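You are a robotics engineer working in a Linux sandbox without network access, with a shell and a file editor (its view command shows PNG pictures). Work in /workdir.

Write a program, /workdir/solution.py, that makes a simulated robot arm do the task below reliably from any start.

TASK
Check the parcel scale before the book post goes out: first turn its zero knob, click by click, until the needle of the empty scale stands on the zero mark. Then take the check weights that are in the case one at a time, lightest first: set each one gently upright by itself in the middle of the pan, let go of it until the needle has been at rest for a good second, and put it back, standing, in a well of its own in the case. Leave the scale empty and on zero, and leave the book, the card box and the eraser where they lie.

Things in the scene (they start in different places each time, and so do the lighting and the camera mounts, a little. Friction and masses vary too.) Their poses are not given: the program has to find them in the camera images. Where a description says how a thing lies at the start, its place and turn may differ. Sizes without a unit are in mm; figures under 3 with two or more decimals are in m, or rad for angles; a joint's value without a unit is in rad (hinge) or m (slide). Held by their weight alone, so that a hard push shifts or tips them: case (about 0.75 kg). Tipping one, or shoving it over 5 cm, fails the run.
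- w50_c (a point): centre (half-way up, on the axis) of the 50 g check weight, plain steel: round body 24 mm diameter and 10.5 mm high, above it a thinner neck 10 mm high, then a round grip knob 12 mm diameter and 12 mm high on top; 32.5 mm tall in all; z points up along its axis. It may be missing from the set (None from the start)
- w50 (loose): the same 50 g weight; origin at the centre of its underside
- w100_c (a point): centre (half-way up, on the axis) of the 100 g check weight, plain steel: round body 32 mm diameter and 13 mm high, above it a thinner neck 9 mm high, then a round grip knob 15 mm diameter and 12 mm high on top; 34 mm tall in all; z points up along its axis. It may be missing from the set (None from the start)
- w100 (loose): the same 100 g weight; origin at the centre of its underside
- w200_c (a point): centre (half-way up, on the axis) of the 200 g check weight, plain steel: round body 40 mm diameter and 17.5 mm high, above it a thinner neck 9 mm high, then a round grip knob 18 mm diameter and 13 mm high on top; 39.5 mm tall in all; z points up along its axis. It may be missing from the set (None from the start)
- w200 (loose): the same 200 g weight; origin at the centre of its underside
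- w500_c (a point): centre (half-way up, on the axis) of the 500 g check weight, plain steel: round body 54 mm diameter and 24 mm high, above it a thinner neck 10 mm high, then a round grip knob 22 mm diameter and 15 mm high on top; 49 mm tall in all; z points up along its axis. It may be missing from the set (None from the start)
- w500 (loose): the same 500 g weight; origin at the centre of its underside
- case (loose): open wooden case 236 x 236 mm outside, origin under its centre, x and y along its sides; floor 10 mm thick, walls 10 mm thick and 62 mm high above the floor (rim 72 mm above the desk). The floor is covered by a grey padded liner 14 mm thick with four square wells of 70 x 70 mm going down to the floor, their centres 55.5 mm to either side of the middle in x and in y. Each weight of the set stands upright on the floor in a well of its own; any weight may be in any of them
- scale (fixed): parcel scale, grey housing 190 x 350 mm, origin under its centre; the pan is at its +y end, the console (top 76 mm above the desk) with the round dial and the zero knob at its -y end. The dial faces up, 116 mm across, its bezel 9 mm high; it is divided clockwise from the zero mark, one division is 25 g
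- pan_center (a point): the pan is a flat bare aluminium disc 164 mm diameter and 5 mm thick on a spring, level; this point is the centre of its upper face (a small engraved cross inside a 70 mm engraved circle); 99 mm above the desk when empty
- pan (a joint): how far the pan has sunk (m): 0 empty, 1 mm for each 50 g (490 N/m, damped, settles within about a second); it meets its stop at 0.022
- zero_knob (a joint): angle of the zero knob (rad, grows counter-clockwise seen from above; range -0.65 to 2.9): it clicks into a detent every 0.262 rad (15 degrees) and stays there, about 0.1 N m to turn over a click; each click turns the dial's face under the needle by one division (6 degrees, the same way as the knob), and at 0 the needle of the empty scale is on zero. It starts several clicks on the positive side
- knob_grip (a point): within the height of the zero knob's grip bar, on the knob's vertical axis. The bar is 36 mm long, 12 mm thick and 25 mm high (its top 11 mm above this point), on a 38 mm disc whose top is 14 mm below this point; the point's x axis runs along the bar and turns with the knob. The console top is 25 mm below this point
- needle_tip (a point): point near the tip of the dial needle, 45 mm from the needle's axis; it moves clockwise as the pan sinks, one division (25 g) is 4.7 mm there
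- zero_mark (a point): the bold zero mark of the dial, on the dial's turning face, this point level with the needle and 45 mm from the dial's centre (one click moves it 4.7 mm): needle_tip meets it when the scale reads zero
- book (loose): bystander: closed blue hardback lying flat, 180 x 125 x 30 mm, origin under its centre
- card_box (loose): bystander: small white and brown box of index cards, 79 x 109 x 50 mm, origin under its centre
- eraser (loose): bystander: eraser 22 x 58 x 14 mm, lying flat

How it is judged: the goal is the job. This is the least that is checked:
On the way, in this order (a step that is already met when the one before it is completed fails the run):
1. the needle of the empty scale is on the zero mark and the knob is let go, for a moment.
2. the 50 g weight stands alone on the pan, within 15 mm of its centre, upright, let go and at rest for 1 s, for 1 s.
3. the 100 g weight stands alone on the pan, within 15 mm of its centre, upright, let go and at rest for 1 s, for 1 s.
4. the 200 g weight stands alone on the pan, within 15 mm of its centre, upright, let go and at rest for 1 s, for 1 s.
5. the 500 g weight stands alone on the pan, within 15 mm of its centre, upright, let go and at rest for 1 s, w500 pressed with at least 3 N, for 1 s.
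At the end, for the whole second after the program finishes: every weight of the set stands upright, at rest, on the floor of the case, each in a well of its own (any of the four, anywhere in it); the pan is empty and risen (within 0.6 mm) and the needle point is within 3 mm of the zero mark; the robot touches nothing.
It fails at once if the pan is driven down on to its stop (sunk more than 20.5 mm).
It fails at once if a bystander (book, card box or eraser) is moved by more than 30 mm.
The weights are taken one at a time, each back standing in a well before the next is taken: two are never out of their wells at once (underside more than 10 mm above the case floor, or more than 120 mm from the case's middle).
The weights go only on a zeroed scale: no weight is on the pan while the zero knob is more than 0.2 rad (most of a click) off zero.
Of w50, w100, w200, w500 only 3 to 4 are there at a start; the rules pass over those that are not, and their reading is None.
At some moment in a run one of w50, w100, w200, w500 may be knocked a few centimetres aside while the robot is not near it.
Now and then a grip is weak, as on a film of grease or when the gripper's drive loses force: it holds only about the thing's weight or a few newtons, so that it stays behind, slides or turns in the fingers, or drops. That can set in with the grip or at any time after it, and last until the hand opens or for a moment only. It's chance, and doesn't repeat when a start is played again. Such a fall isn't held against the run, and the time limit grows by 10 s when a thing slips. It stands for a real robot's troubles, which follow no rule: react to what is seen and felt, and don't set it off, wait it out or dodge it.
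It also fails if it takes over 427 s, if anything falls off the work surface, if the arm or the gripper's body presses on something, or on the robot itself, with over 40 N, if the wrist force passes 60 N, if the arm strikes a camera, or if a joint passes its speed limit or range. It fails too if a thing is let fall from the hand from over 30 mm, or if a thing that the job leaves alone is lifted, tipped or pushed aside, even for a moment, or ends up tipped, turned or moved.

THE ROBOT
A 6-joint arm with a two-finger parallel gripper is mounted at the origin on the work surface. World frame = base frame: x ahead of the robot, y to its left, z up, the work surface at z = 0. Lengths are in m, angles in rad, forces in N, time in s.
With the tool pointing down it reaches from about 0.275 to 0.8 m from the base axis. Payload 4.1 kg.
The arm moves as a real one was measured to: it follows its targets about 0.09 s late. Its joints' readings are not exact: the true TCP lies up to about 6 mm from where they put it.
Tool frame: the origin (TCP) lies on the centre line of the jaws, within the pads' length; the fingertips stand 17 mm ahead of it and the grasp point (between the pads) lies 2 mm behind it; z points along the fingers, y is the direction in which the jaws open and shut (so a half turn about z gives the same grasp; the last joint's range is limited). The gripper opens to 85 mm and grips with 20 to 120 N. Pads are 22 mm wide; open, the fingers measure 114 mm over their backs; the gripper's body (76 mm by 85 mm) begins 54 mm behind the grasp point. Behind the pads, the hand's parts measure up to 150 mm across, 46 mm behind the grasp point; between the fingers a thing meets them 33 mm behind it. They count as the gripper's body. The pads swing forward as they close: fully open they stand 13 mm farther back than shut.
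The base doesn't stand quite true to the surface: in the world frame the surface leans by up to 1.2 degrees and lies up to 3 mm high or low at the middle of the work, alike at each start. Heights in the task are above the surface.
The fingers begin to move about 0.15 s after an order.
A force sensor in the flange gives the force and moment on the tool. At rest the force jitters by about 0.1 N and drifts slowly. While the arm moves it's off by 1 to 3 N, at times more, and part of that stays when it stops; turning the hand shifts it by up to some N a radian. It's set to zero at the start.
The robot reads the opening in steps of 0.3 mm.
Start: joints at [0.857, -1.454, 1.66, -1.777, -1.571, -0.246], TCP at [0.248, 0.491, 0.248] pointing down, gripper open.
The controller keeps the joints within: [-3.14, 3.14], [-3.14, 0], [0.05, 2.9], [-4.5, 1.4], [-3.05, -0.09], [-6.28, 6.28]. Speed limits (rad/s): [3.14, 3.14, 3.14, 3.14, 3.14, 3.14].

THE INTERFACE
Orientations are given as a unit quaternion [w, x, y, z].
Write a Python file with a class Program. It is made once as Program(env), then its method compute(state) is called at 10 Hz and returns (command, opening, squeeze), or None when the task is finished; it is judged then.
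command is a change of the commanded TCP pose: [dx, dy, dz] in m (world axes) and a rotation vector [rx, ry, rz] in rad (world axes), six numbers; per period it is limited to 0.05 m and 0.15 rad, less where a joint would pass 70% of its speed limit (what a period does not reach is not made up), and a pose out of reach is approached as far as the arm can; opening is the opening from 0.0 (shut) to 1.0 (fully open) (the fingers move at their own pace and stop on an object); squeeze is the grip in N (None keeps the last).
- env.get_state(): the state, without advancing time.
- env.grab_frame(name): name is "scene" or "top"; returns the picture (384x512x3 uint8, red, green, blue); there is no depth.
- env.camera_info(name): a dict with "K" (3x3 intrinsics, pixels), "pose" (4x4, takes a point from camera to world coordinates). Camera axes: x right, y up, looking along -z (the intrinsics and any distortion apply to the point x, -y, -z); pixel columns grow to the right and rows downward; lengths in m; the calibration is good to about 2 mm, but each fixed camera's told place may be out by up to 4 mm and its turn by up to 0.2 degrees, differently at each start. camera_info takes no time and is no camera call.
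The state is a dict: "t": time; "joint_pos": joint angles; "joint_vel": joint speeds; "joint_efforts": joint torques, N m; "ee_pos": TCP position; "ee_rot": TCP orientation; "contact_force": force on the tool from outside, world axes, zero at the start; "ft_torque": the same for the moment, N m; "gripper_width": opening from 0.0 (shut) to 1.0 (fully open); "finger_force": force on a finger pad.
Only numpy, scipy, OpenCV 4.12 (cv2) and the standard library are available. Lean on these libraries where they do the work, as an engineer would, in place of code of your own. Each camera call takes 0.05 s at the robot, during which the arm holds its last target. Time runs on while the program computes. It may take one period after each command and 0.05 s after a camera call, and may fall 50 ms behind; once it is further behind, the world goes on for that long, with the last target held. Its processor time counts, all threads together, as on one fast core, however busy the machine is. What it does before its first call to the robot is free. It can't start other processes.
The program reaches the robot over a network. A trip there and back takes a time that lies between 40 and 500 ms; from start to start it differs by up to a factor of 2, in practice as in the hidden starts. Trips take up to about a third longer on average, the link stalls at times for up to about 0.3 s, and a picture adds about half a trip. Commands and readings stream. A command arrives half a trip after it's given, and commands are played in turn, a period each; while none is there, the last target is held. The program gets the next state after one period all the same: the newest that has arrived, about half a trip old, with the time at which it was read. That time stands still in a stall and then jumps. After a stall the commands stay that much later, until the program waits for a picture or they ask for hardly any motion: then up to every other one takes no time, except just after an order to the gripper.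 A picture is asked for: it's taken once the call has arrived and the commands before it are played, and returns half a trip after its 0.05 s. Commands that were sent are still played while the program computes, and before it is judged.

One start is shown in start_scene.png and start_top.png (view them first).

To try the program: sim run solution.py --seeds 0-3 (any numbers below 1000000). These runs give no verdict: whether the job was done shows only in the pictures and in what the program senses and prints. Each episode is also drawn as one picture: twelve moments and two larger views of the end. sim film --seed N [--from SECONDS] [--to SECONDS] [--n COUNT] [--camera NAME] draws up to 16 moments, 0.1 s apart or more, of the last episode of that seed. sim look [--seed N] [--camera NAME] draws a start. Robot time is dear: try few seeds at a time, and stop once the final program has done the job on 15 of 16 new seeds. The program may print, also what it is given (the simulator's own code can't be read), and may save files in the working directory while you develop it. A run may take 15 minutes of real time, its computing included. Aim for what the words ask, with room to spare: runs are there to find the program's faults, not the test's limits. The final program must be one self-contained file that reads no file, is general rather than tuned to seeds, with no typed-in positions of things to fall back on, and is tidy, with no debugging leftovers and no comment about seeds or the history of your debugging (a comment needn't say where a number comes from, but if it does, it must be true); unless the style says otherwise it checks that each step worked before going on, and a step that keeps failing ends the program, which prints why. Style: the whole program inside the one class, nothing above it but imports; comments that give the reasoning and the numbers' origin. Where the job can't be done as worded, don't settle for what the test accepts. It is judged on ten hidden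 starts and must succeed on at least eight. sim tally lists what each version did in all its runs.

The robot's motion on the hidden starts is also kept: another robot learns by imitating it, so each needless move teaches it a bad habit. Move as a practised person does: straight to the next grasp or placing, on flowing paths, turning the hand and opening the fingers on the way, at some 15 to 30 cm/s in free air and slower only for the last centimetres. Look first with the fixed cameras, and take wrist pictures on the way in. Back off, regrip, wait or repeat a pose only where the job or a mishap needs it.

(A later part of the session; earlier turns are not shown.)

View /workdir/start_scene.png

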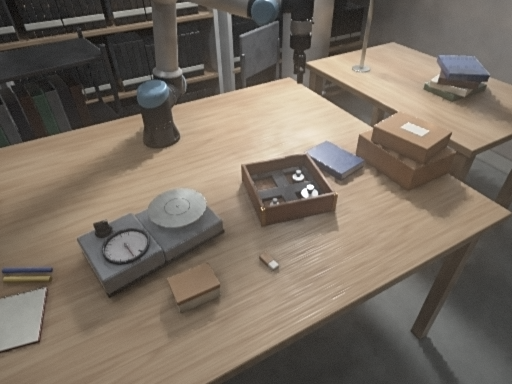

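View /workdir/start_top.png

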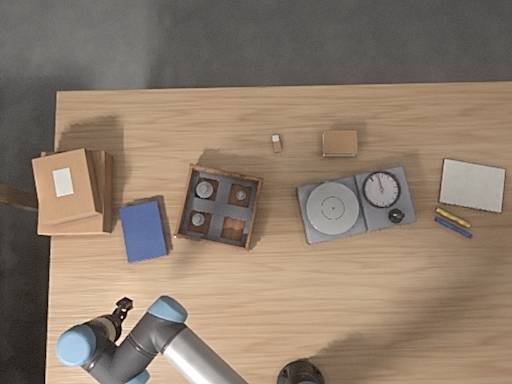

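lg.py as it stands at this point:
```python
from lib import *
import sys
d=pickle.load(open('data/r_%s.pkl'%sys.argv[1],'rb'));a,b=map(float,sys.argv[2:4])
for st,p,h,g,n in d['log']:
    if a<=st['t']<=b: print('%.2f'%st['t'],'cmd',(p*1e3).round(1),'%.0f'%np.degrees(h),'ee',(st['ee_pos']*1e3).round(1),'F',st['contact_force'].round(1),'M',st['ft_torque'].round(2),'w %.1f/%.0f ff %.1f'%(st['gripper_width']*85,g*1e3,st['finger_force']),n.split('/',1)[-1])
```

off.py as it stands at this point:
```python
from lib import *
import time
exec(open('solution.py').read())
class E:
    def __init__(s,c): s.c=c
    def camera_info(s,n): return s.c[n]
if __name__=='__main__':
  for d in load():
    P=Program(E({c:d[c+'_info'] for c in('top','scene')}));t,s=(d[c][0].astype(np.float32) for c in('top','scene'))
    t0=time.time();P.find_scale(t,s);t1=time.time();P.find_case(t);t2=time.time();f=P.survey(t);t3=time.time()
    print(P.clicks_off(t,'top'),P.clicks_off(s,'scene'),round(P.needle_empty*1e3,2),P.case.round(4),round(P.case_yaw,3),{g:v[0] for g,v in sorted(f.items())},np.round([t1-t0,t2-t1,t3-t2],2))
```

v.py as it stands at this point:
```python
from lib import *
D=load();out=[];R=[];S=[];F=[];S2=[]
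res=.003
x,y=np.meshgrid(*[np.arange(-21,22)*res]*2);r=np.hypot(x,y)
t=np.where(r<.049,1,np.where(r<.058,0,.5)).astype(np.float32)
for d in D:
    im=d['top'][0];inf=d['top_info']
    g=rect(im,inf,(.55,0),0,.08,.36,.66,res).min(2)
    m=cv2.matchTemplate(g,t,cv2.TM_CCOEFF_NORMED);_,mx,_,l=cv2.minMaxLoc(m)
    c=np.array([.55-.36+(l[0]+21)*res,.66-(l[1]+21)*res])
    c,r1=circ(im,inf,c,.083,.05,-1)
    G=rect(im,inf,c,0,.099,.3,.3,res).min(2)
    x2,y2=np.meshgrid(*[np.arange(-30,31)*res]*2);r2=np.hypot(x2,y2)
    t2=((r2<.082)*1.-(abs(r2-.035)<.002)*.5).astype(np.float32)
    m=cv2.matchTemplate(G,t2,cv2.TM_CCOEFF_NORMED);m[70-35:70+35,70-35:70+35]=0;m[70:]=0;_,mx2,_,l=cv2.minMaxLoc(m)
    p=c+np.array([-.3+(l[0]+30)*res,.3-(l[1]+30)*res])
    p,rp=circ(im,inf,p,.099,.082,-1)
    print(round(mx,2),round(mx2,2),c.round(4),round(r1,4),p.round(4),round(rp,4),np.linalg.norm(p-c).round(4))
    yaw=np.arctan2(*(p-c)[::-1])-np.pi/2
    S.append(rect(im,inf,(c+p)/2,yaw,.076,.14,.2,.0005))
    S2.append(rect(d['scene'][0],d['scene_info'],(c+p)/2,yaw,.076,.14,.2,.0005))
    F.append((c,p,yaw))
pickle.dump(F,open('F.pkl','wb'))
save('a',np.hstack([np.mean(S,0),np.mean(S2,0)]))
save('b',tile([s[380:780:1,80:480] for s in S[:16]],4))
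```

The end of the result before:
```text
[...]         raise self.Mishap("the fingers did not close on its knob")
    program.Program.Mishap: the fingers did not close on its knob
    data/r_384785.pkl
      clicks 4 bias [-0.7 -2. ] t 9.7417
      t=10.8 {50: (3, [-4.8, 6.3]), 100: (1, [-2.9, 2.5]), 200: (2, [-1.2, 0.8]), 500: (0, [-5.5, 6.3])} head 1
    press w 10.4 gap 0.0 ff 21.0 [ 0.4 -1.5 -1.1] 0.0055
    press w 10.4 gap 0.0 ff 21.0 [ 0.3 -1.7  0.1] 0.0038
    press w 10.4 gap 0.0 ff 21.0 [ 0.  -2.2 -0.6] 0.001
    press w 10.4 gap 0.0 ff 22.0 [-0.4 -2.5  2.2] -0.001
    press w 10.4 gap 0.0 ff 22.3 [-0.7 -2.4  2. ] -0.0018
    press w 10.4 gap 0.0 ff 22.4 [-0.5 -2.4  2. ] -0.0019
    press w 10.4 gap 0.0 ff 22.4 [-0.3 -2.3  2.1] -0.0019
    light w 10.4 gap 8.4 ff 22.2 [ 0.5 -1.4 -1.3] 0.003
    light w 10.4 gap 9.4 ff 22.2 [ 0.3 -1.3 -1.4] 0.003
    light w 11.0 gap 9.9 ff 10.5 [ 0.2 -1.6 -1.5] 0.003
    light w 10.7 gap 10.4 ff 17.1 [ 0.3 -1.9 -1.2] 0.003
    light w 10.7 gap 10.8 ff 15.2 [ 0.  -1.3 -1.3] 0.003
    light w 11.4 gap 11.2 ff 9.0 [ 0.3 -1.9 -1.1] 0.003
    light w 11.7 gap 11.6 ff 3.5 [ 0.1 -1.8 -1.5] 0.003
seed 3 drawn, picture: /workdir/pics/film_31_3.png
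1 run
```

```bash
cd /workdir; python3 lg.py 371542 38.7 40; python3 lg.py 371542 24.3 25.5;  python3 lg.py 371542 52 53; python3 lg.py 384785 52.5 55
cat > dv.py <<'E'
from off import *
import sys
rows=[]
for n in sys.argv[1:]:
    d=pickle.load(open('data/r_%s.pkl'%n,'rb'));P=Program(E(d['cams']));R=d['rec']
    P.find_scale(R[0][1].astype(np.float32),R[1][1].astype(np.float32));P.find_case(R[0][1].astype(np.float32))
    for a,b in zip(R[2:],R[3:]):
        if a[0]=='top' and b[0]=='scene' and a[3][2]>.17:
            o=[]
            for c,im,*_ in(a,b):
                u,v=P.project(c,(P.pan+P.case)/2+[0,.02],.04).round().astype(int);o.append(cv2.resize(im[v-48:v+48,u-100:u+100],None,fx=4,fy=4,interpolation=cv2.INTER_CUBIC))
            rows.append(np.hstack(o))
save('a',np.vstack(rows[-5:]))
E
python3 dv.py 377231 384785
```

View /workdir/pics/a.png

```text
38.77 cmd [626.2 125.7  50.8] -61 ee [625.9 125.7  69. ] F [-2.7  0.4 -1.9] M [-0.01 -0.02 -0.02] w 13.3/0 ff 21.9 put_back/travel
38.86 cmd [626.2 125.7  48.3] -61 ee [626.  125.7  64.5] F [-3.2  0.1 -1.1] M [-0.01 -0.03 -0.01] w 13.3/0 ff 21.9 put_back/travel
38.97 cmd [626.2 125.7  48.3] -61 ee [626.1 125.7  60.7] F [-2.8 -0.  -0.8] M [-0.01 -0.03 -0.02] w 13.3/0 ff 21.9 put_back/hold
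39.06 cmd [626.2 125.7  48.3] -61 ee [626.1 125.7  57.7] F [-3.3 -0.4 -0.8] M [-0.01 -0.04 -0.01] w 13.3/37 ff 21.9 put_back/let_go/hold
39.16 cmd [626.2 125.7  48.3] -61 ee [626.1 125.7  54.4] F [-3.  -0.1 -1.1] M [-0.01 -0.03 -0.02] w 13.3/37 ff 21.9 put_back/let_go/hold
39.26 cmd [626.2 125.7  48.3] -61 ee [626.8 125.8  52.4] F [-10.5  -0.1  29.4] M [-0.05  1.96 -0.02] w 13.3/37 ff 24.5 put_back/let_go/hold
39.36 cmd [626.2 125.7  48.3] -61 ee [627.8 125.8  52. ] F [-14.2  -1.   45.2] M [-0.12  2.99 -0.01] w 13.3/37 ff 25.8 put_back/let_go/hold
39.47 cmd [626.2 125.7  52.1] -61 ee [628.  125.8  52. ] F [-14.8  -1.1  44.4] M [-0.15  3.1  -0.02] w 13.3/40 ff 25.8 pick/travel
39.57 cmd [626.2 125.7  63.7] -61 ee [627.6 125.8  51.3] F [-3.2 -0.6 -0.9] M [-0.   -0.03 -0.01] w 16.9/40 ff 0.0 pick/travel
39.66 cmd [626.2 125.7  80.2] -61 ee [626.2 125.7  48.7] F [-2.7 -0.6 -0.1] M [-0.   -0.01 -0.01] w 30.2/40 ff 0.0 pick/travel
39.77 cmd [627.  128.8  90.8] -61 ee [626.2 125.7  48.3] F [-2.7 -0.4  0.1] M [-0.   -0.03 -0.01] w 37.0/40 ff 0.0 pick/travel
39.86 cmd [630.6 143.1  98.2] -61 ee [626.1 125.7  48.7] F [-3.3 -0.1 -0.7] M [-0.01 -0.03 -0.02] w 37.0/40 ff 0.0 pick/travel
39.97 cmd [636.5 166.3 102.2] -61 ee [626.  125.7  53.2] F [-3.4 -0.3 -1.2] M [-0.01 -0.02 -0.01] w 39.6/40 ff 0.0 pick/travel
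24.30 cmd [548.3 262.   98.1] -61 ee [554.5 172.  150. ] F [-2.9 -0.6 -0.5] M [ 0.   -0.03 -0.01] w 10.4/0 ff 21.3 put_back/travel
24.39 cmd [548.3 262.   79.1] -61 ee [552.9 196.5 145.3] F [-2.8 -0.6 -0.3] M [ 0.   -0.03 -0.  ] w 10.4/0 ff 21.3 put_back/travel
24.49 cmd [548.3 262.   67.4] -61 ee [551.1 219.9 139.3] F [-3.   0.6 -0.4] M [ 0.2   0.07 -0.01] w 10.4/0 ff 21.3 put_back/travel
24.60 cmd [548.3 262.   62.7] -61 ee [550.1 238.9 131.7] F [-2.6  0.4  0.3] M [ 0.1  -0.02 -0.02] w 10.4/0 ff 21.3 put_back/travel
24.70 cmd [548.3 262.   59.3] -61 ee [549.  254.9 120.3] F [-3.3  0.7 -0.8] M [ 0.24  0.   -0.02] w 10.4/0 ff 21.3 put_back/travel
24.79 cmd [548.3 262.   55.9] -61 ee [548.5 260.9 106.5] F [-2.6  0.1 -0.3] M [ 0.08 -0.   -0.01] w 10.4/0 ff 21.3 put_back/travel
24.89 cmd [548.3 262.   52.5] -61 ee [548.5 262.1  88.6] F [-1.9 -0.  -0.9] M [ 0.02 -0.04 -0.01] w 10.4/0 ff 21.3 put_back/travel
25.00 cmd [548.3 262.   49.1] -61 ee [548.2 262.   72.5] F [-2.5  0.9 -1.5] M [-0.   -0.04 -0.02] w 10.4/0 ff 21.3 put_back/travel
25.10 cmd [548.3 262.   46.8] -61 ee [548.1 262.   64.8] F [-2.4 -0.2 -0.5] M [-0.01 -0.03 -0.02] w 10.4/0 ff 21.3 put_back/travel
25.20 cmd [548.3 262.   46.8] -61 ee [548.2 262.   60.7] F [-2.7 -0.  -1. ] M [-0.   -0.03 -0.02] w 10.4/0 ff 21.3 put_back/hold
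25.30 cmd [548.3 262.   46.8] -61 ee [548.3 262.   57.3] F [-2.9  0.  -1. ] M [ 0.   -0.04 -0.02] w 10.4/34 ff 21.3 put_back/let_go/hold
25.40 cmd [548.3 262.   46.8] -61 ee [548.3 262.   53.9] F [-2.9 -0.1 -0.2] M [-0.   -0.03 -0.01] w 10.4/34 ff 21.3 put_back/let_go/hold
25.50 cmd [548.3 262.   46.8] -61 ee [548.3 262.   50.5] F [-3.5 -0.3  0.1] M [-0.01 -0.03 -0.01] w 10.4/34 ff 21.3 put_back/let_go/hold
52.08 cmd [655.4 232.8  65.2] -61 ee [654.8 230.5 118.7] F [-1.7  0.6 -0.1] M [ 0.24 -0.08 -0.01] w 16.5/0 ff 21.3 put_back/travel
52.18 cmd [655.4 232.8  61.8] -61 ee [655.3 232.8 101.4] F [-2.5  0.7 -1.8] M [ 0.03 -0.04 -0.02] w 16.5/0 ff 21.3 put_back/travel
52.29 cmd [655.4 232.8  58.5] -61 ee [655.2 232.8  83.4] F [-3.1  0.3 -3.7] M [-0.01 -0.03 -0.02] w 16.5/0 ff 21.3 put_back/travel
52.39 cmd [655.4 232.8  55.1] -61 ee [655.1 232.8  73.2] F [-2.9  0.1 -3.2] M [-0.01 -0.03 -0.01] w 16.5/0 ff 21.3 put_back/travel
52.49 cmd [655.4 232.8  52.8] -61 ee [655.2 232.8  68.4] F [-3.  -0.5 -1.8] M [-0.01 -0.03 -0.02] w 16.5/0 ff 21.3 put_back/travel
52.58 cmd [655.4 232.8  52.8] -61 ee [655.3 232.8  65.2] F [-2.8 -0.  -1.6] M [-0.01 -0.04 -0.02] w 16.5/0 ff 21.3 put_back/hold
52.68 cmd [655.4 232.8  52.8] -61 ee [655.3 232.8  61.9] F [-3.3 -0.2 -1.8] M [-0.01 -0.04 -0.01] w 16.5/40 ff 21.3 put_back/let_go/hold
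52.79 cmd [655.4 232.8  52.8] -61 ee [655.3 232.8  58.2] F [-2.9 -0.5 -1.7] M [-0.01 -0.04 -0.01] w 16.5/40 ff 21.3 put_back/let_go/hold
52.89 cmd [655.4 232.8  52.8] -61 ee [655.3 232.8  55. ] F [-3.  -0.3 -1.5] M [-0.01 -0.04 -0.01] w 16.5/40 ff 21.3 put_back/let_go/hold
52.99 cmd [655.4 232.8  52.8] -61 ee [655.3 232.8  52.9] F [-4.4 -1.1  4.3] M [-0.15  0.37 -0.01] w 16.5/40 ff 21.8 put_back/let_go/hold
52.53 cmd [553.3 282.9 142.6] -68 ee [542.5 178.8 179.1] F [-0.4 -1.4 -0.2] M [-0.04 -0.   -0.  ] w 44.1/44 ff 0.0 pick/travel
52.63 cmd [555.  299.2 132.1] -68 ee [544.5 197.7 174.4] F [-0.1 -2.3  0.3] M [-0.04  0.   -0.02] w 44.1/44 ff 0.0 pick/travel
52.73 cmd [556.6 313.7 119.1] -68 ee [546.5 216.5 169.2] F [-0.7 -2.2  0.3] M [-0.04  0.   -0.01] w 44.1/44 ff 0.0 pick/travel
52.83 cmd [557.7 324.5 102.8] -68 ee [548.2 233.5 163.7] F [-0.5 -2.1 -0.1] M [-0.04 -0.   -0.01] w 44.1/44 ff 0.0 pick/travel
52.93 cmd [558.1 328.5  86. ] -69 ee [550.3 253.3 156.4] F [-0.3 -2.6 -0.2] M [-0.04 -0.01 -0.01] w 44.1/44 ff 0.0 pick/travel
53.03 cmd [558.1 328.5  75.9] -69 ee [552.2 271.1 148.5] F [-0.5 -1.9 -0.8] M [-0.03  0.01 -0.01] w 44.1/44 ff 0.0 pick/travel
53.13 cmd [558.1 328.5  71.9] -69 ee [554.  288.1 139.2] F [-1.4 -2.9  0.2] M [-0.03  0.01 -0.01] w 44.1/44 ff 0.0 pick/travel
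53.23 cmd [558.1 328.5  68.5] -69 ee [555.7 303.9 127.8] F [-1.  -2.   0.4] M [-0.02  0.   -0.01] w 44.1/44 ff 0.0 pick/travel
53.33 cmd [558.1 328.5  65.1] -69 ee [557.1 317.  113.7] F [-0.5 -1.5  0.8] M [ 0.   -0.01 -0.01] w 44.1/44 ff 0.0 pick/travel
53.43 cmd [558.1 328.5  61.7] -69 ee [557.8 325.4  97.3] F [-0.3 -2.3  0.1] M [ 0.03  0.01 -0.01] w 44.1/44 ff 0.0 pick/travel
53.53 cmd [558.1 328.5  60. ] -69 ee [557.9 328.2  82.9] F [-0.5 -2.2 -0.6] M [ 0.   -0.   -0.01] w 44.1/44 ff 0.0 pick/travel
53.63 cmd [558.1 328.5  60. ] -69 ee [557.9 328.5  74.8] F [-0.7 -2.5 -0.4] M [-0.03  0.01 -0.01] w 44.1/0 ff 0.0 pick/grip/close
53.73 cmd [558.1 328.5  60. ] -69 ee [558.1 328.5  70.8] F [-0.8 -2.7  0.1] M [-0.04  0.   -0.01] w 44.1/0 ff 0.0 pick/grip/close
53.83 cmd [558.1 328.5  60. ] -69 ee [558.1 328.5  67.4] F [-0.9 -2.4 -0.6] M [-0.03  0.01 -0.01] w 44.1/0 ff 0.0 pick/grip/close
53.93 cmd [558.1 328.5  60. ] -69 ee [558.1 328.5  64. ] F [-0.9 -2.4  0.1] M [-0.03  0.01 -0.  ] w 44.1/0 ff 0.0 pick/grip/close
54.02 cmd [558.1 328.5  60. ] -69 ee [558.1 328.5  61.4] F [-1.2 -2.6 -0.3] M [-0.04  0.01 -0.01] w 44.1/0 ff 0.0 pick/grip/close
54.13 cmd [558.1 328.5  60. ] -69 ee [558.1 328.5  60.1] F [-0.8 -2.4  0.3] M [-0.03  0.01 -0.01] w 44.1/0 ff 0.0 pick/grip/close
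54.23 cmd [558.1 328.5  60. ] -69 ee [558.1 328.5  60. ] F [-0.8 -2.7  0.2] M [-0.04  0.   -0.01] w 35.7/0 ff 0.0 pick/grip/close
54.33 cmd [558.1 328.5  60. ] -69 ee [558.7 328.5  60.4] F [ 3.4 -1.7  1.1] M [ 0.06 -1.02 -0.06] w 22.1/0 ff 1.8 pick/grip/close
54.43 cmd [558.1 328.5  60. ] -69 ee [558.5 328.5  60.4] F [ 0.4 -2.9  3.8] M [-0.13 -0.24 -0.04] w 19.8/44 ff 19.3 pick/grip/let_go/hold
54.53 cmd [558.1 328.5  60. ] -69 ee [558.5 328.5  60.5] F [ 0.1 -2.9  4. ] M [-0.13 -0.24 -0.04] w 19.8/44 ff 19.3 pick/grip/let_go/hold
54.63 cmd [558.1 328.5  60. ] -69 ee [558.5 328.5  60.4] F [ 0.3 -2.7  4. ] M [-0.12 -0.24 -0.04] w 19.8/44 ff 19.3 pick/grip/let_go/hold
54.73 cmd [558.1 328.5  60. ] -69 ee [558.5 328.5  60.4] F [ 0.6 -3.   4.4] M [-0.13 -0.25 -0.04] w 19.8/44 ff 19.3 pick/grip/let_go/hold
```

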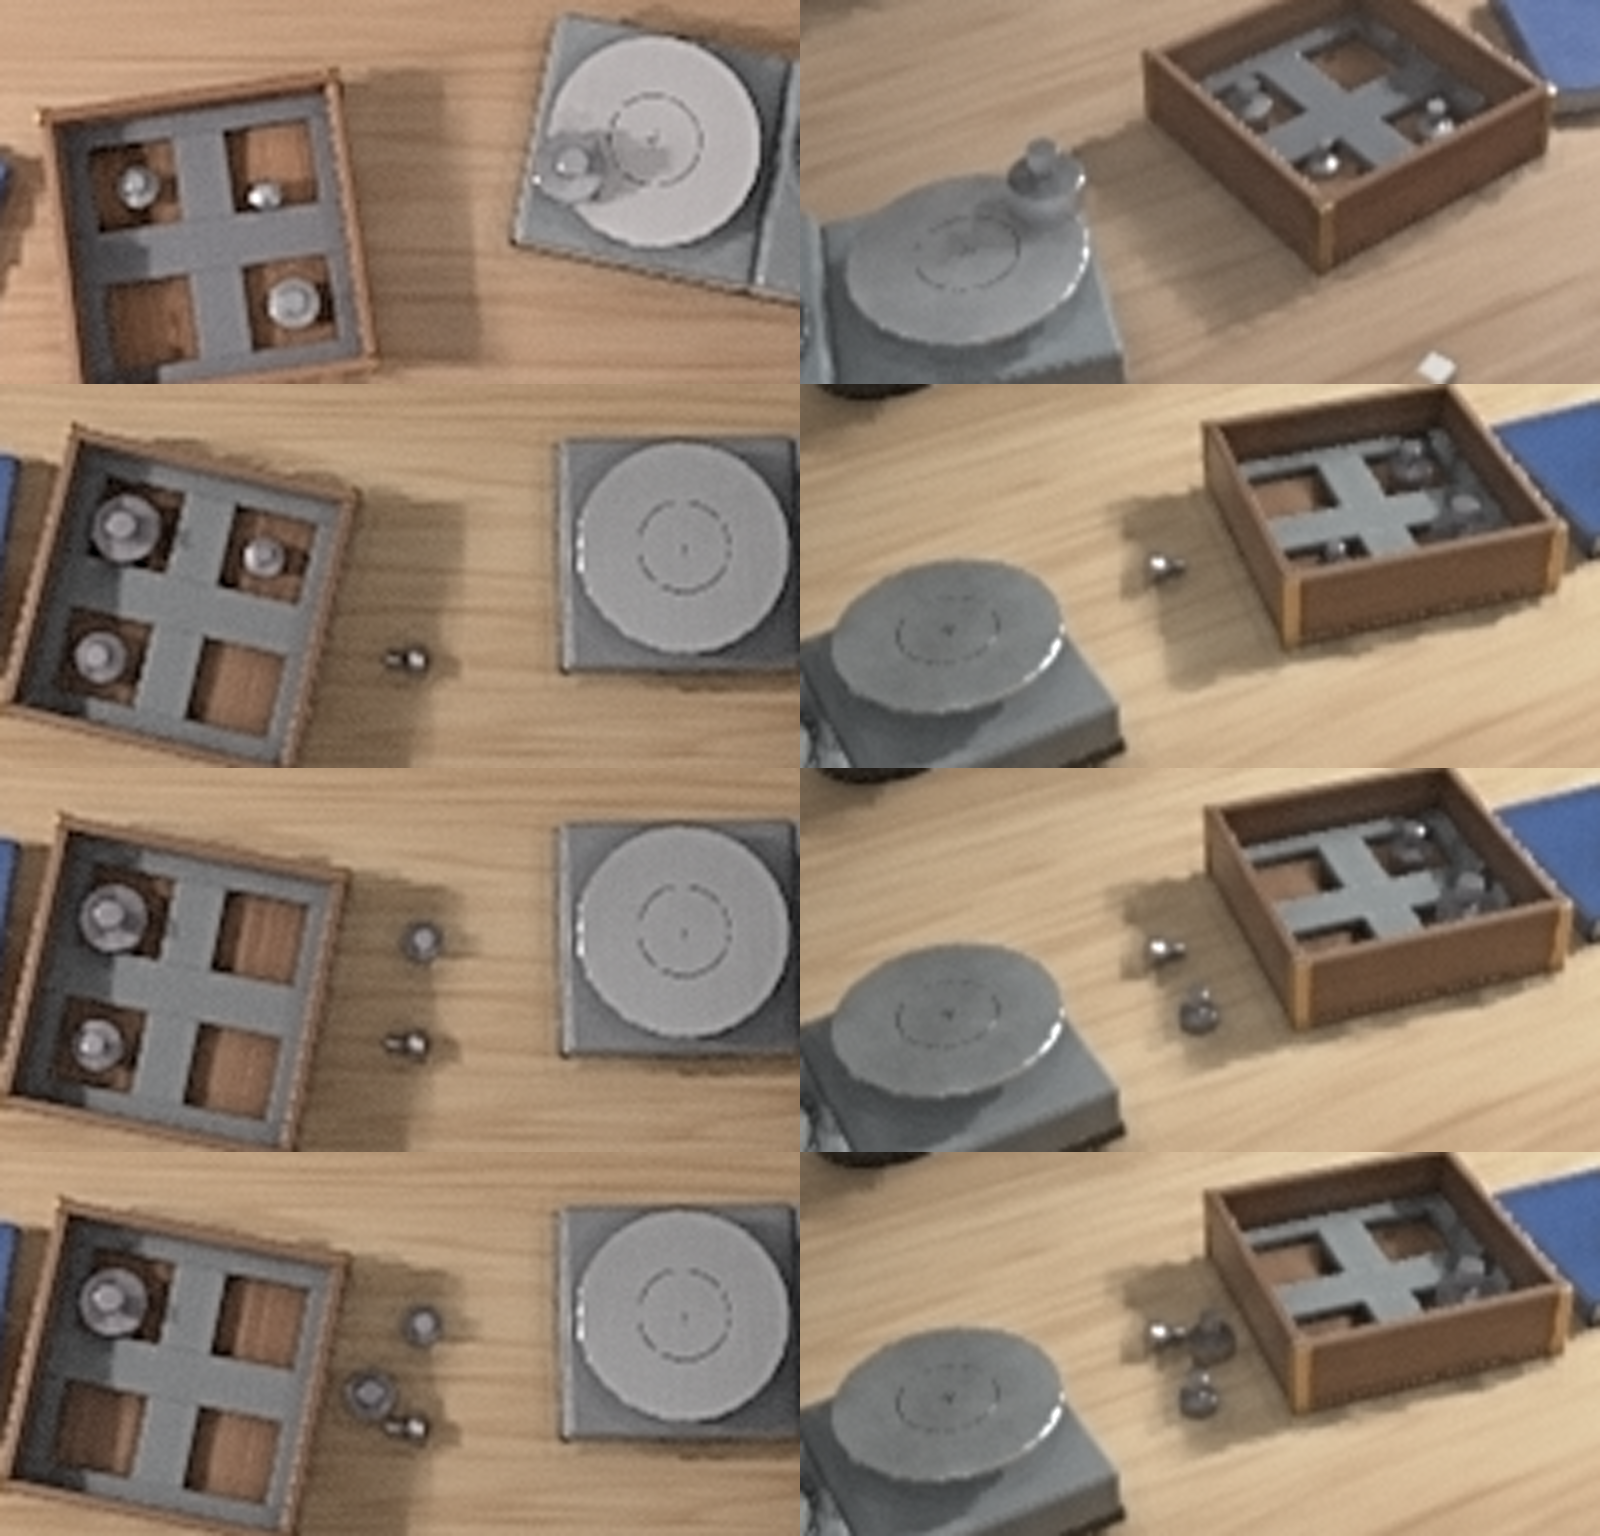

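```bash
cd /workdir; cat solution.py devtail.py > e3.py; cat >> e3.py <<'E'

class Program(Program):
    def run(s):
        s.pos=np.array(s.state["ee_pos"],float);s.head=s.heading();s.gap=s.STROKE
        s.name=s.name.replace('r_','d_')
        top=s.picture('top');s.find_scale(top,s.picture('scene'));s.find_case(top)
        key=s.name[7:13]
        s.bias=np.array({'377231':(-2.8,-6.5),'361906':(4.1,-13.7),'371542':(-5.4,-4.7),'384785':(-.7,-2)}[key])*1e-3
        plan={'377231':{50:('pan',.05),100:('case',.03),200:('pan',.095),500:('case',.02)},
              '361906':{50:('case',.02),100:('pan',.09),200:('case',.03),500:('pan',.10)},
              '371542':{50:('pan',.085),100:('case',.045),200:('pan',.04),500:('case',.03)},
              '384785':{50:('case',.035),100:('pan',.075),200:('case',.02),500:('pan',.12)}}[key]
        s.seen=s.survey(top);s.SPEED=.22
        for g in sorted(s.seen):
            try:
                yield from s.pick(g)
                hang=s.hang(g);p=s.pos.copy();d=s.WEIGHTS[g][4];k,r=plan[g]
                for c in s.travel([*(s.pan+s.bias),s.PAN_Z+hang+.005],s.head,leave=s.RIM+hang,arrive=s.PAN_Z+hang+.005):
                    if (np.linalg.norm(s.pos[:2]-p[:2])>r-.015 if k=='case' else np.linalg.norm(s.pos[:2]-s.pan)<r+.06): s.gap=d+.008
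                    yield c
                    if k=='case' and np.linalg.norm(s.pos[:2]-s.pan)<.12 or k=='pan' and np.linalg.norm(s.pos[:2]-s.pan)<r-.01: break
            except s.Mishap as e: print(e)
            yield from s.travel([*s.knob,.2],s.head,leave=.17,creep=0)
            top=s.picture('top');s.picture('scene');s.dump();s.find_case(top)
E
sim run e3.py --seeds 0-3 | grep -v t=; sed -i 's/data\/r_%s.pkl/data\/%s.pkl/; s/rows\[-5:\]/rows/; s/for c,im,\*_ in(a,b)/for c,im,*_ in(a,)/; s/np.vstack(rows)/tile(rows,2)/' dv.py; python3 dv.py d_377231 d_361906; cp pics/a.png pics/b.png;  python3 dv.py d_371542 d_384785
```

View /workdir/pics/b.png

View /workdir/pics/a.png

```text
seed 0: ran (37.64 s, 0.45 s of it while the program computed)
  peaks (forces smoothed over 0.04 s; joint_speed as a share of its limit): {'wrist_N': 6.42, 'joint_speed': 0.18}
  printed:
    data/r_377231.pkl
seed 1: ran (37.46 s, 0.43 s of it while the program computed)
  peaks (forces smoothed over 0.04 s; joint_speed as a share of its limit): {'wrist_N': 6.38, 'joint_speed': 0.21}
  printed:
    data/r_361906.pkl
seed 2: ran (35.48 s, 0.4 s of it while the program computed)
  peaks (forces smoothed over 0.04 s; joint_speed as a share of its limit): {'wrist_N': 6.39, 'joint_speed': 0.17}
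  printed:
    data/r_371542.pkl
seed 3: ran (39.61 s, 0.48 s of it while the program computed)
  peaks (forces smoothed over 0.04 s; joint_speed as a share of its limit): {'wrist_N': 6.38, 'joint_speed': 0.2}
  printed:
    data/r_384785.pkl
seed 0 drawn, picture: /workdir/pics/film_35_0.png
seed 1 drawn, picture: /workdir/pics/film_35_1.png
seed 2 drawn, picture: /workdir/pics/film_35_2.png
seed 3 drawn, picture: /workdir/pics/film_35_3.png
4 run
```

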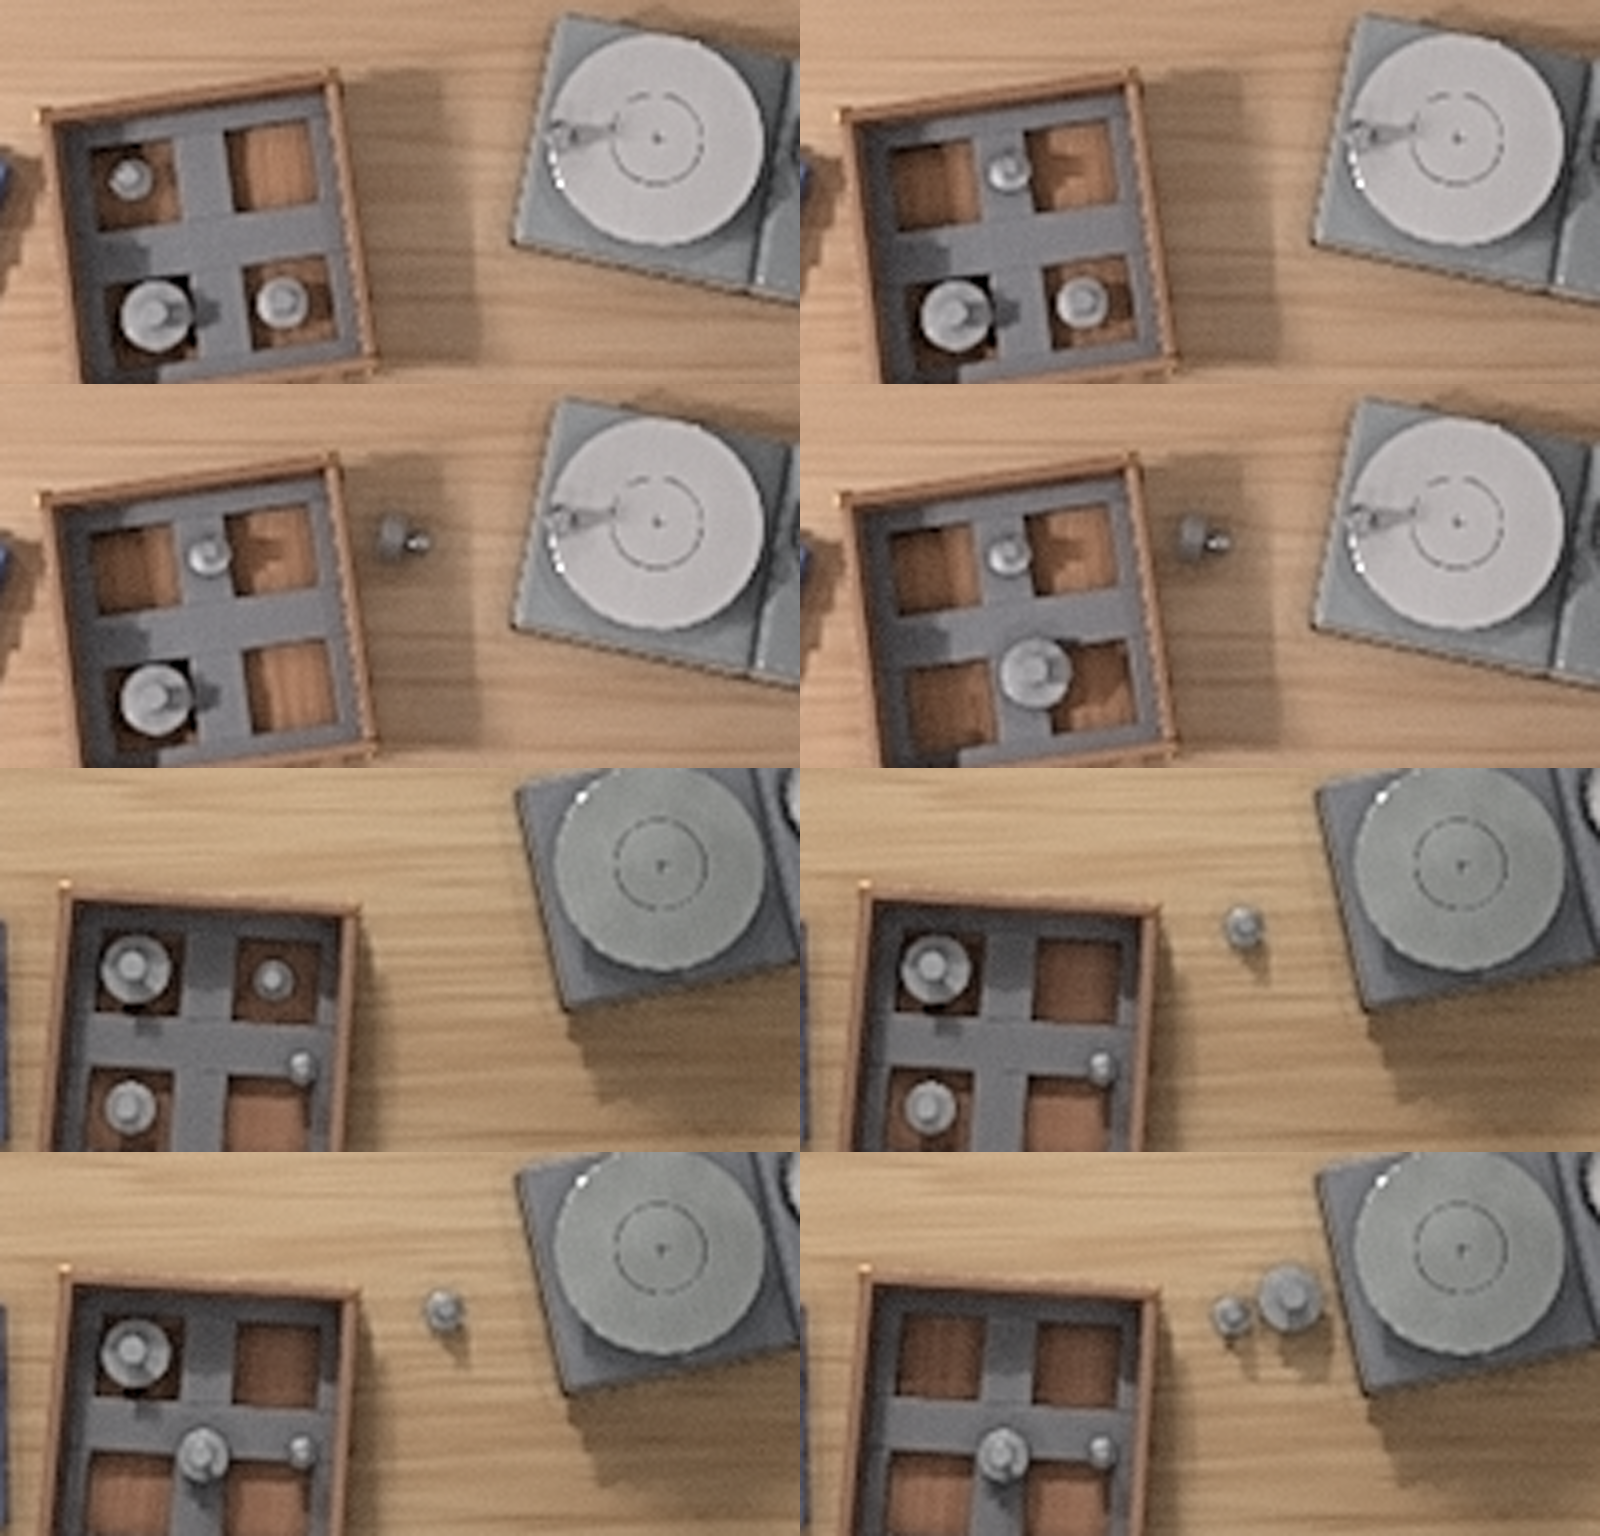

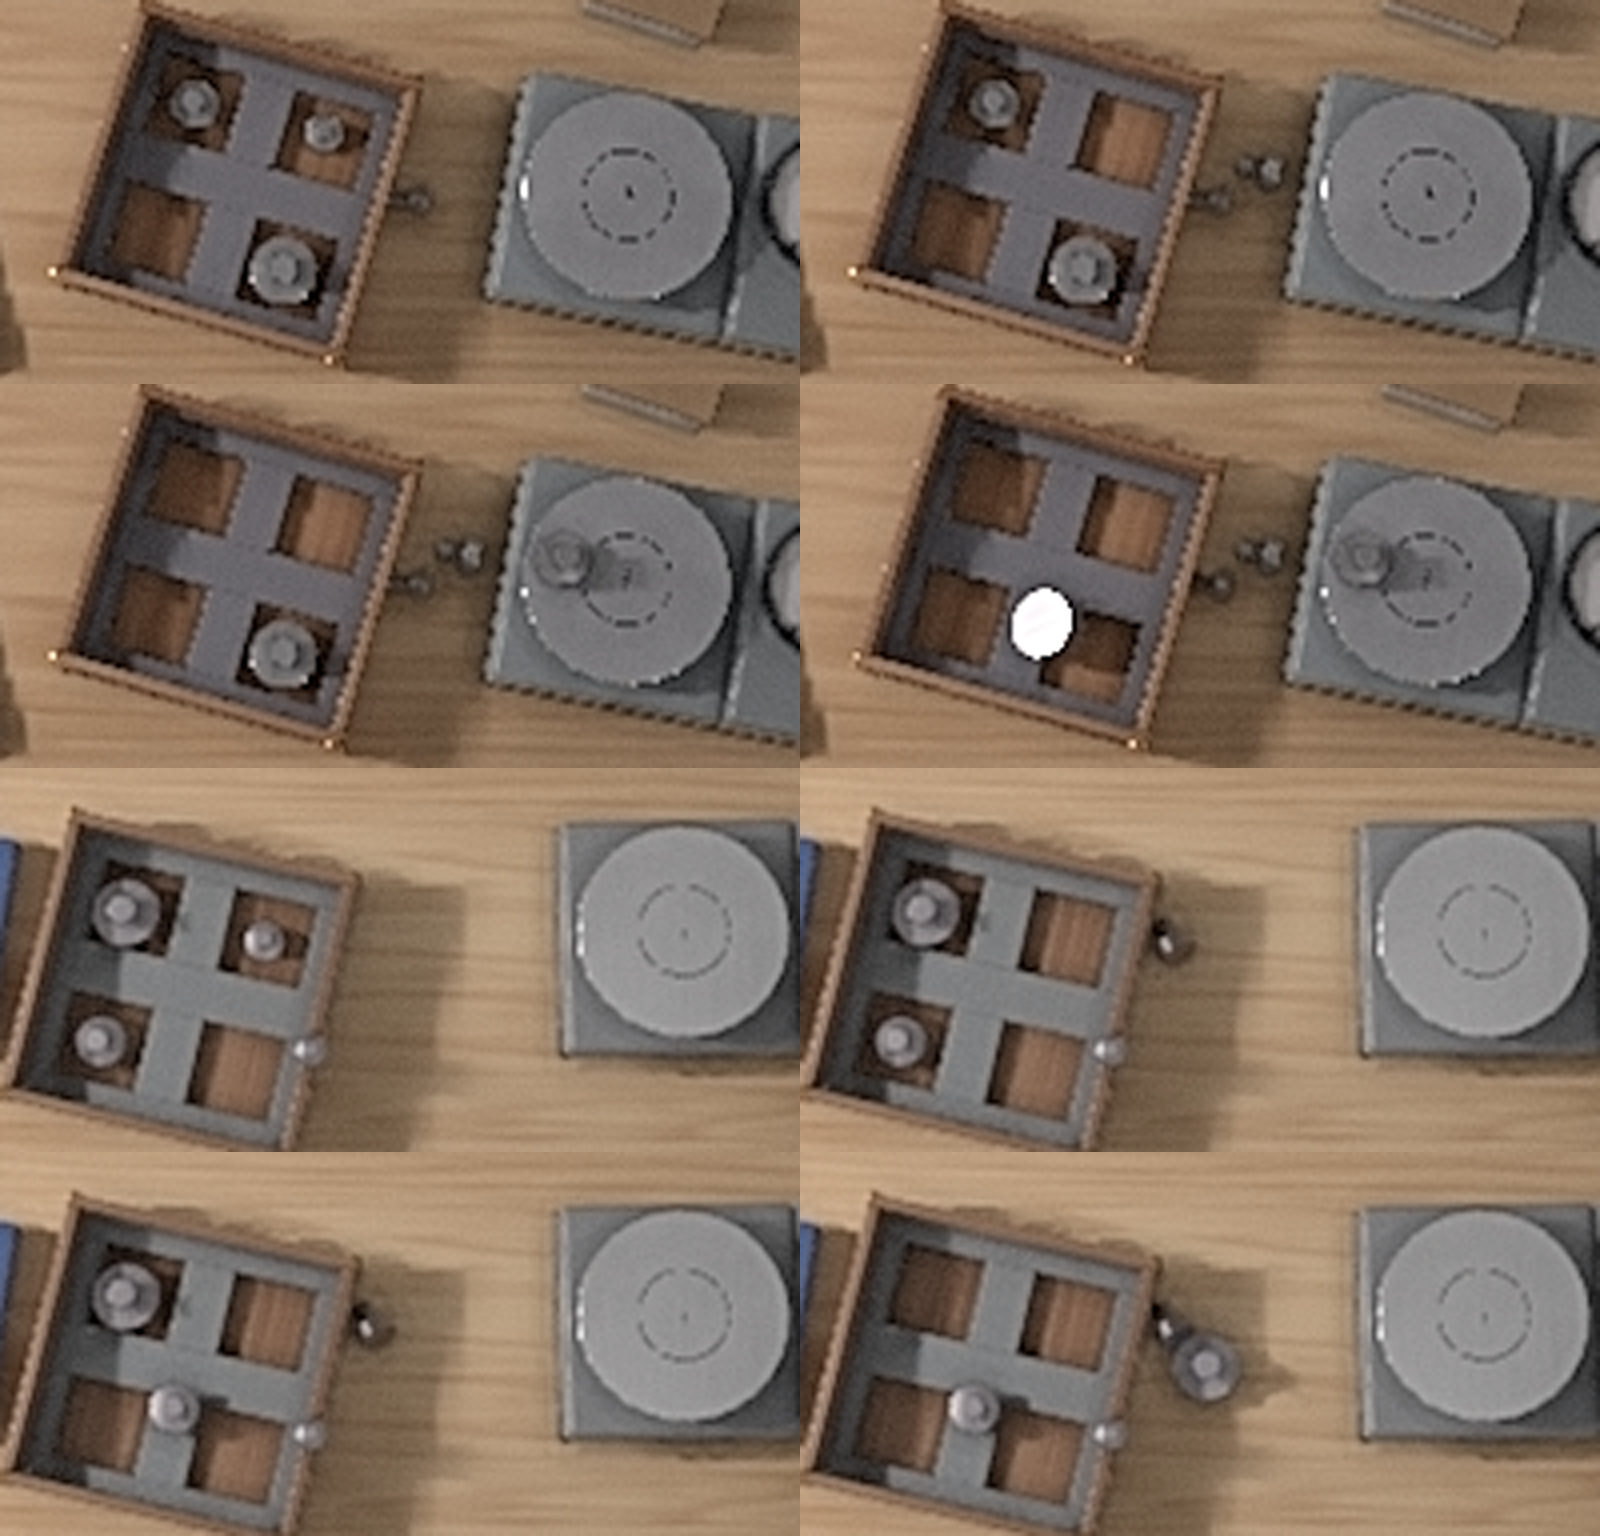

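```bash
cd /workdir; cat solution.py devtail.py > e4.py; cat >> e4.py <<'E'

class Program(Program):
    def run(s):
        s.pos=np.array(s.state["ee_pos"],float);s.head=s.heading();s.gap=.034
        s.name=s.name.replace('r_','x_')
        top=s.picture('top');s.find_case(top);s.bias=np.array((-.7,-2))*1e-3
        c=s.case+s.bias;u=s.unit(s.case_yaw+np.pi/2)
        yield from s.travel([*c,.06],s.case_yaw,arrive=.1)
        for z,sg in((.0295,1),(.0295,-1),(.043,-1),(.043,1)):
            yield from s.glide([*(c+sg*u*.052),z+s.TIP],s.head,1.)
            yield from s.hold(5);M=s.state['ft_torque'].copy()
            for i in range(45):
                yield from s.step(s.pos+[*(sg*u*.0008),0])
                if np.linalg.norm(s.state['ft_torque']-M)>.3:
                    print(z,sg,'back beyond pad face',108-sg*(s.state['ee_pos'][:2]-c)@u*1e3-17,s.state['ft_torque']-M);break
            yield from s.glide(s.pos-[*(sg*u*.01),0],s.head,.2)
            yield from s.hold(2)
            s.find_case_later=0
            if True:
                c=c+sg*u*max(0,0)
E
sim run e4.py --seeds 3
cat > v6.py <<'E'
from off import *
S=[];T=[]
for d in load():
    P=Program(E({c:d[c+'_info'] for c in('top','scene')}));t,s=(d[c][0].astype(np.float32) for c in('top','scene'));P.find_scale(t,s)
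    S.append(rect(t,d['top_info'],P.pan,P.scale_yaw,.055,.14,.3,.0005)[350:])
    x,z=np.meshgrid(np.arange(.14,-.3,-.0005),np.arange(.11,-.02,-.0005));xy=P.pan+P.dial['scene']-P.dial['top']+np.stack([0*x+.095,x],-1)@P.rot(P.scale_yaw).T
    T.append(samp(s,d['scene_info'],np.dstack([xy,z])))
a=np.mean(S,0);b=np.mean(T,0)
for k in range(0,261,20): b[k,:25]=(255,0,0)
save('a',np.hstack([a,np.pad(b,((0,len(a)-len(b)),(0,0),(0,0)))]))
E
python3 v6.py
```

View /workdir/pics/a.png

```text
seed 3: ran (24.77 s, 0.07 s of it while the program computed)
  peaks (forces smoothed over 0.04 s; joint_speed as a share of its limit): {'wrist_N': 5.04, 'joint_speed': 0.25}
  printed:
    data/r_384785.pkl
    0.0295 1 back beyond pad face 15.602696138079494 [-0.45816133  0.14372872  0.0121969 ]
    0.0295 -1 back beyond pad face 25.272012767550905 [ 0.42839188 -0.07271773 -0.00725334]
    0.043 -1 back beyond pad face 17.22187232464117 [ 8.28296923e-01 -2.30675474e-01  2.22790437e-04]
    0.043 1 back beyond pad face 12.705489068608784 [-1.11168948  0.36112302  0.01380988]
seed 3 drawn, picture: /workdir/pics/film_36_3.png
1 run
Traceback (most recent call last):
  File "/workdir/v6.py", line 9, in <module>
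    for k in range(0,261,20): b[k,:25]=(255,0,0)
                              ~^^^^^^^
IndexError: index 260 is out of bounds for axis 0 with size 260
```

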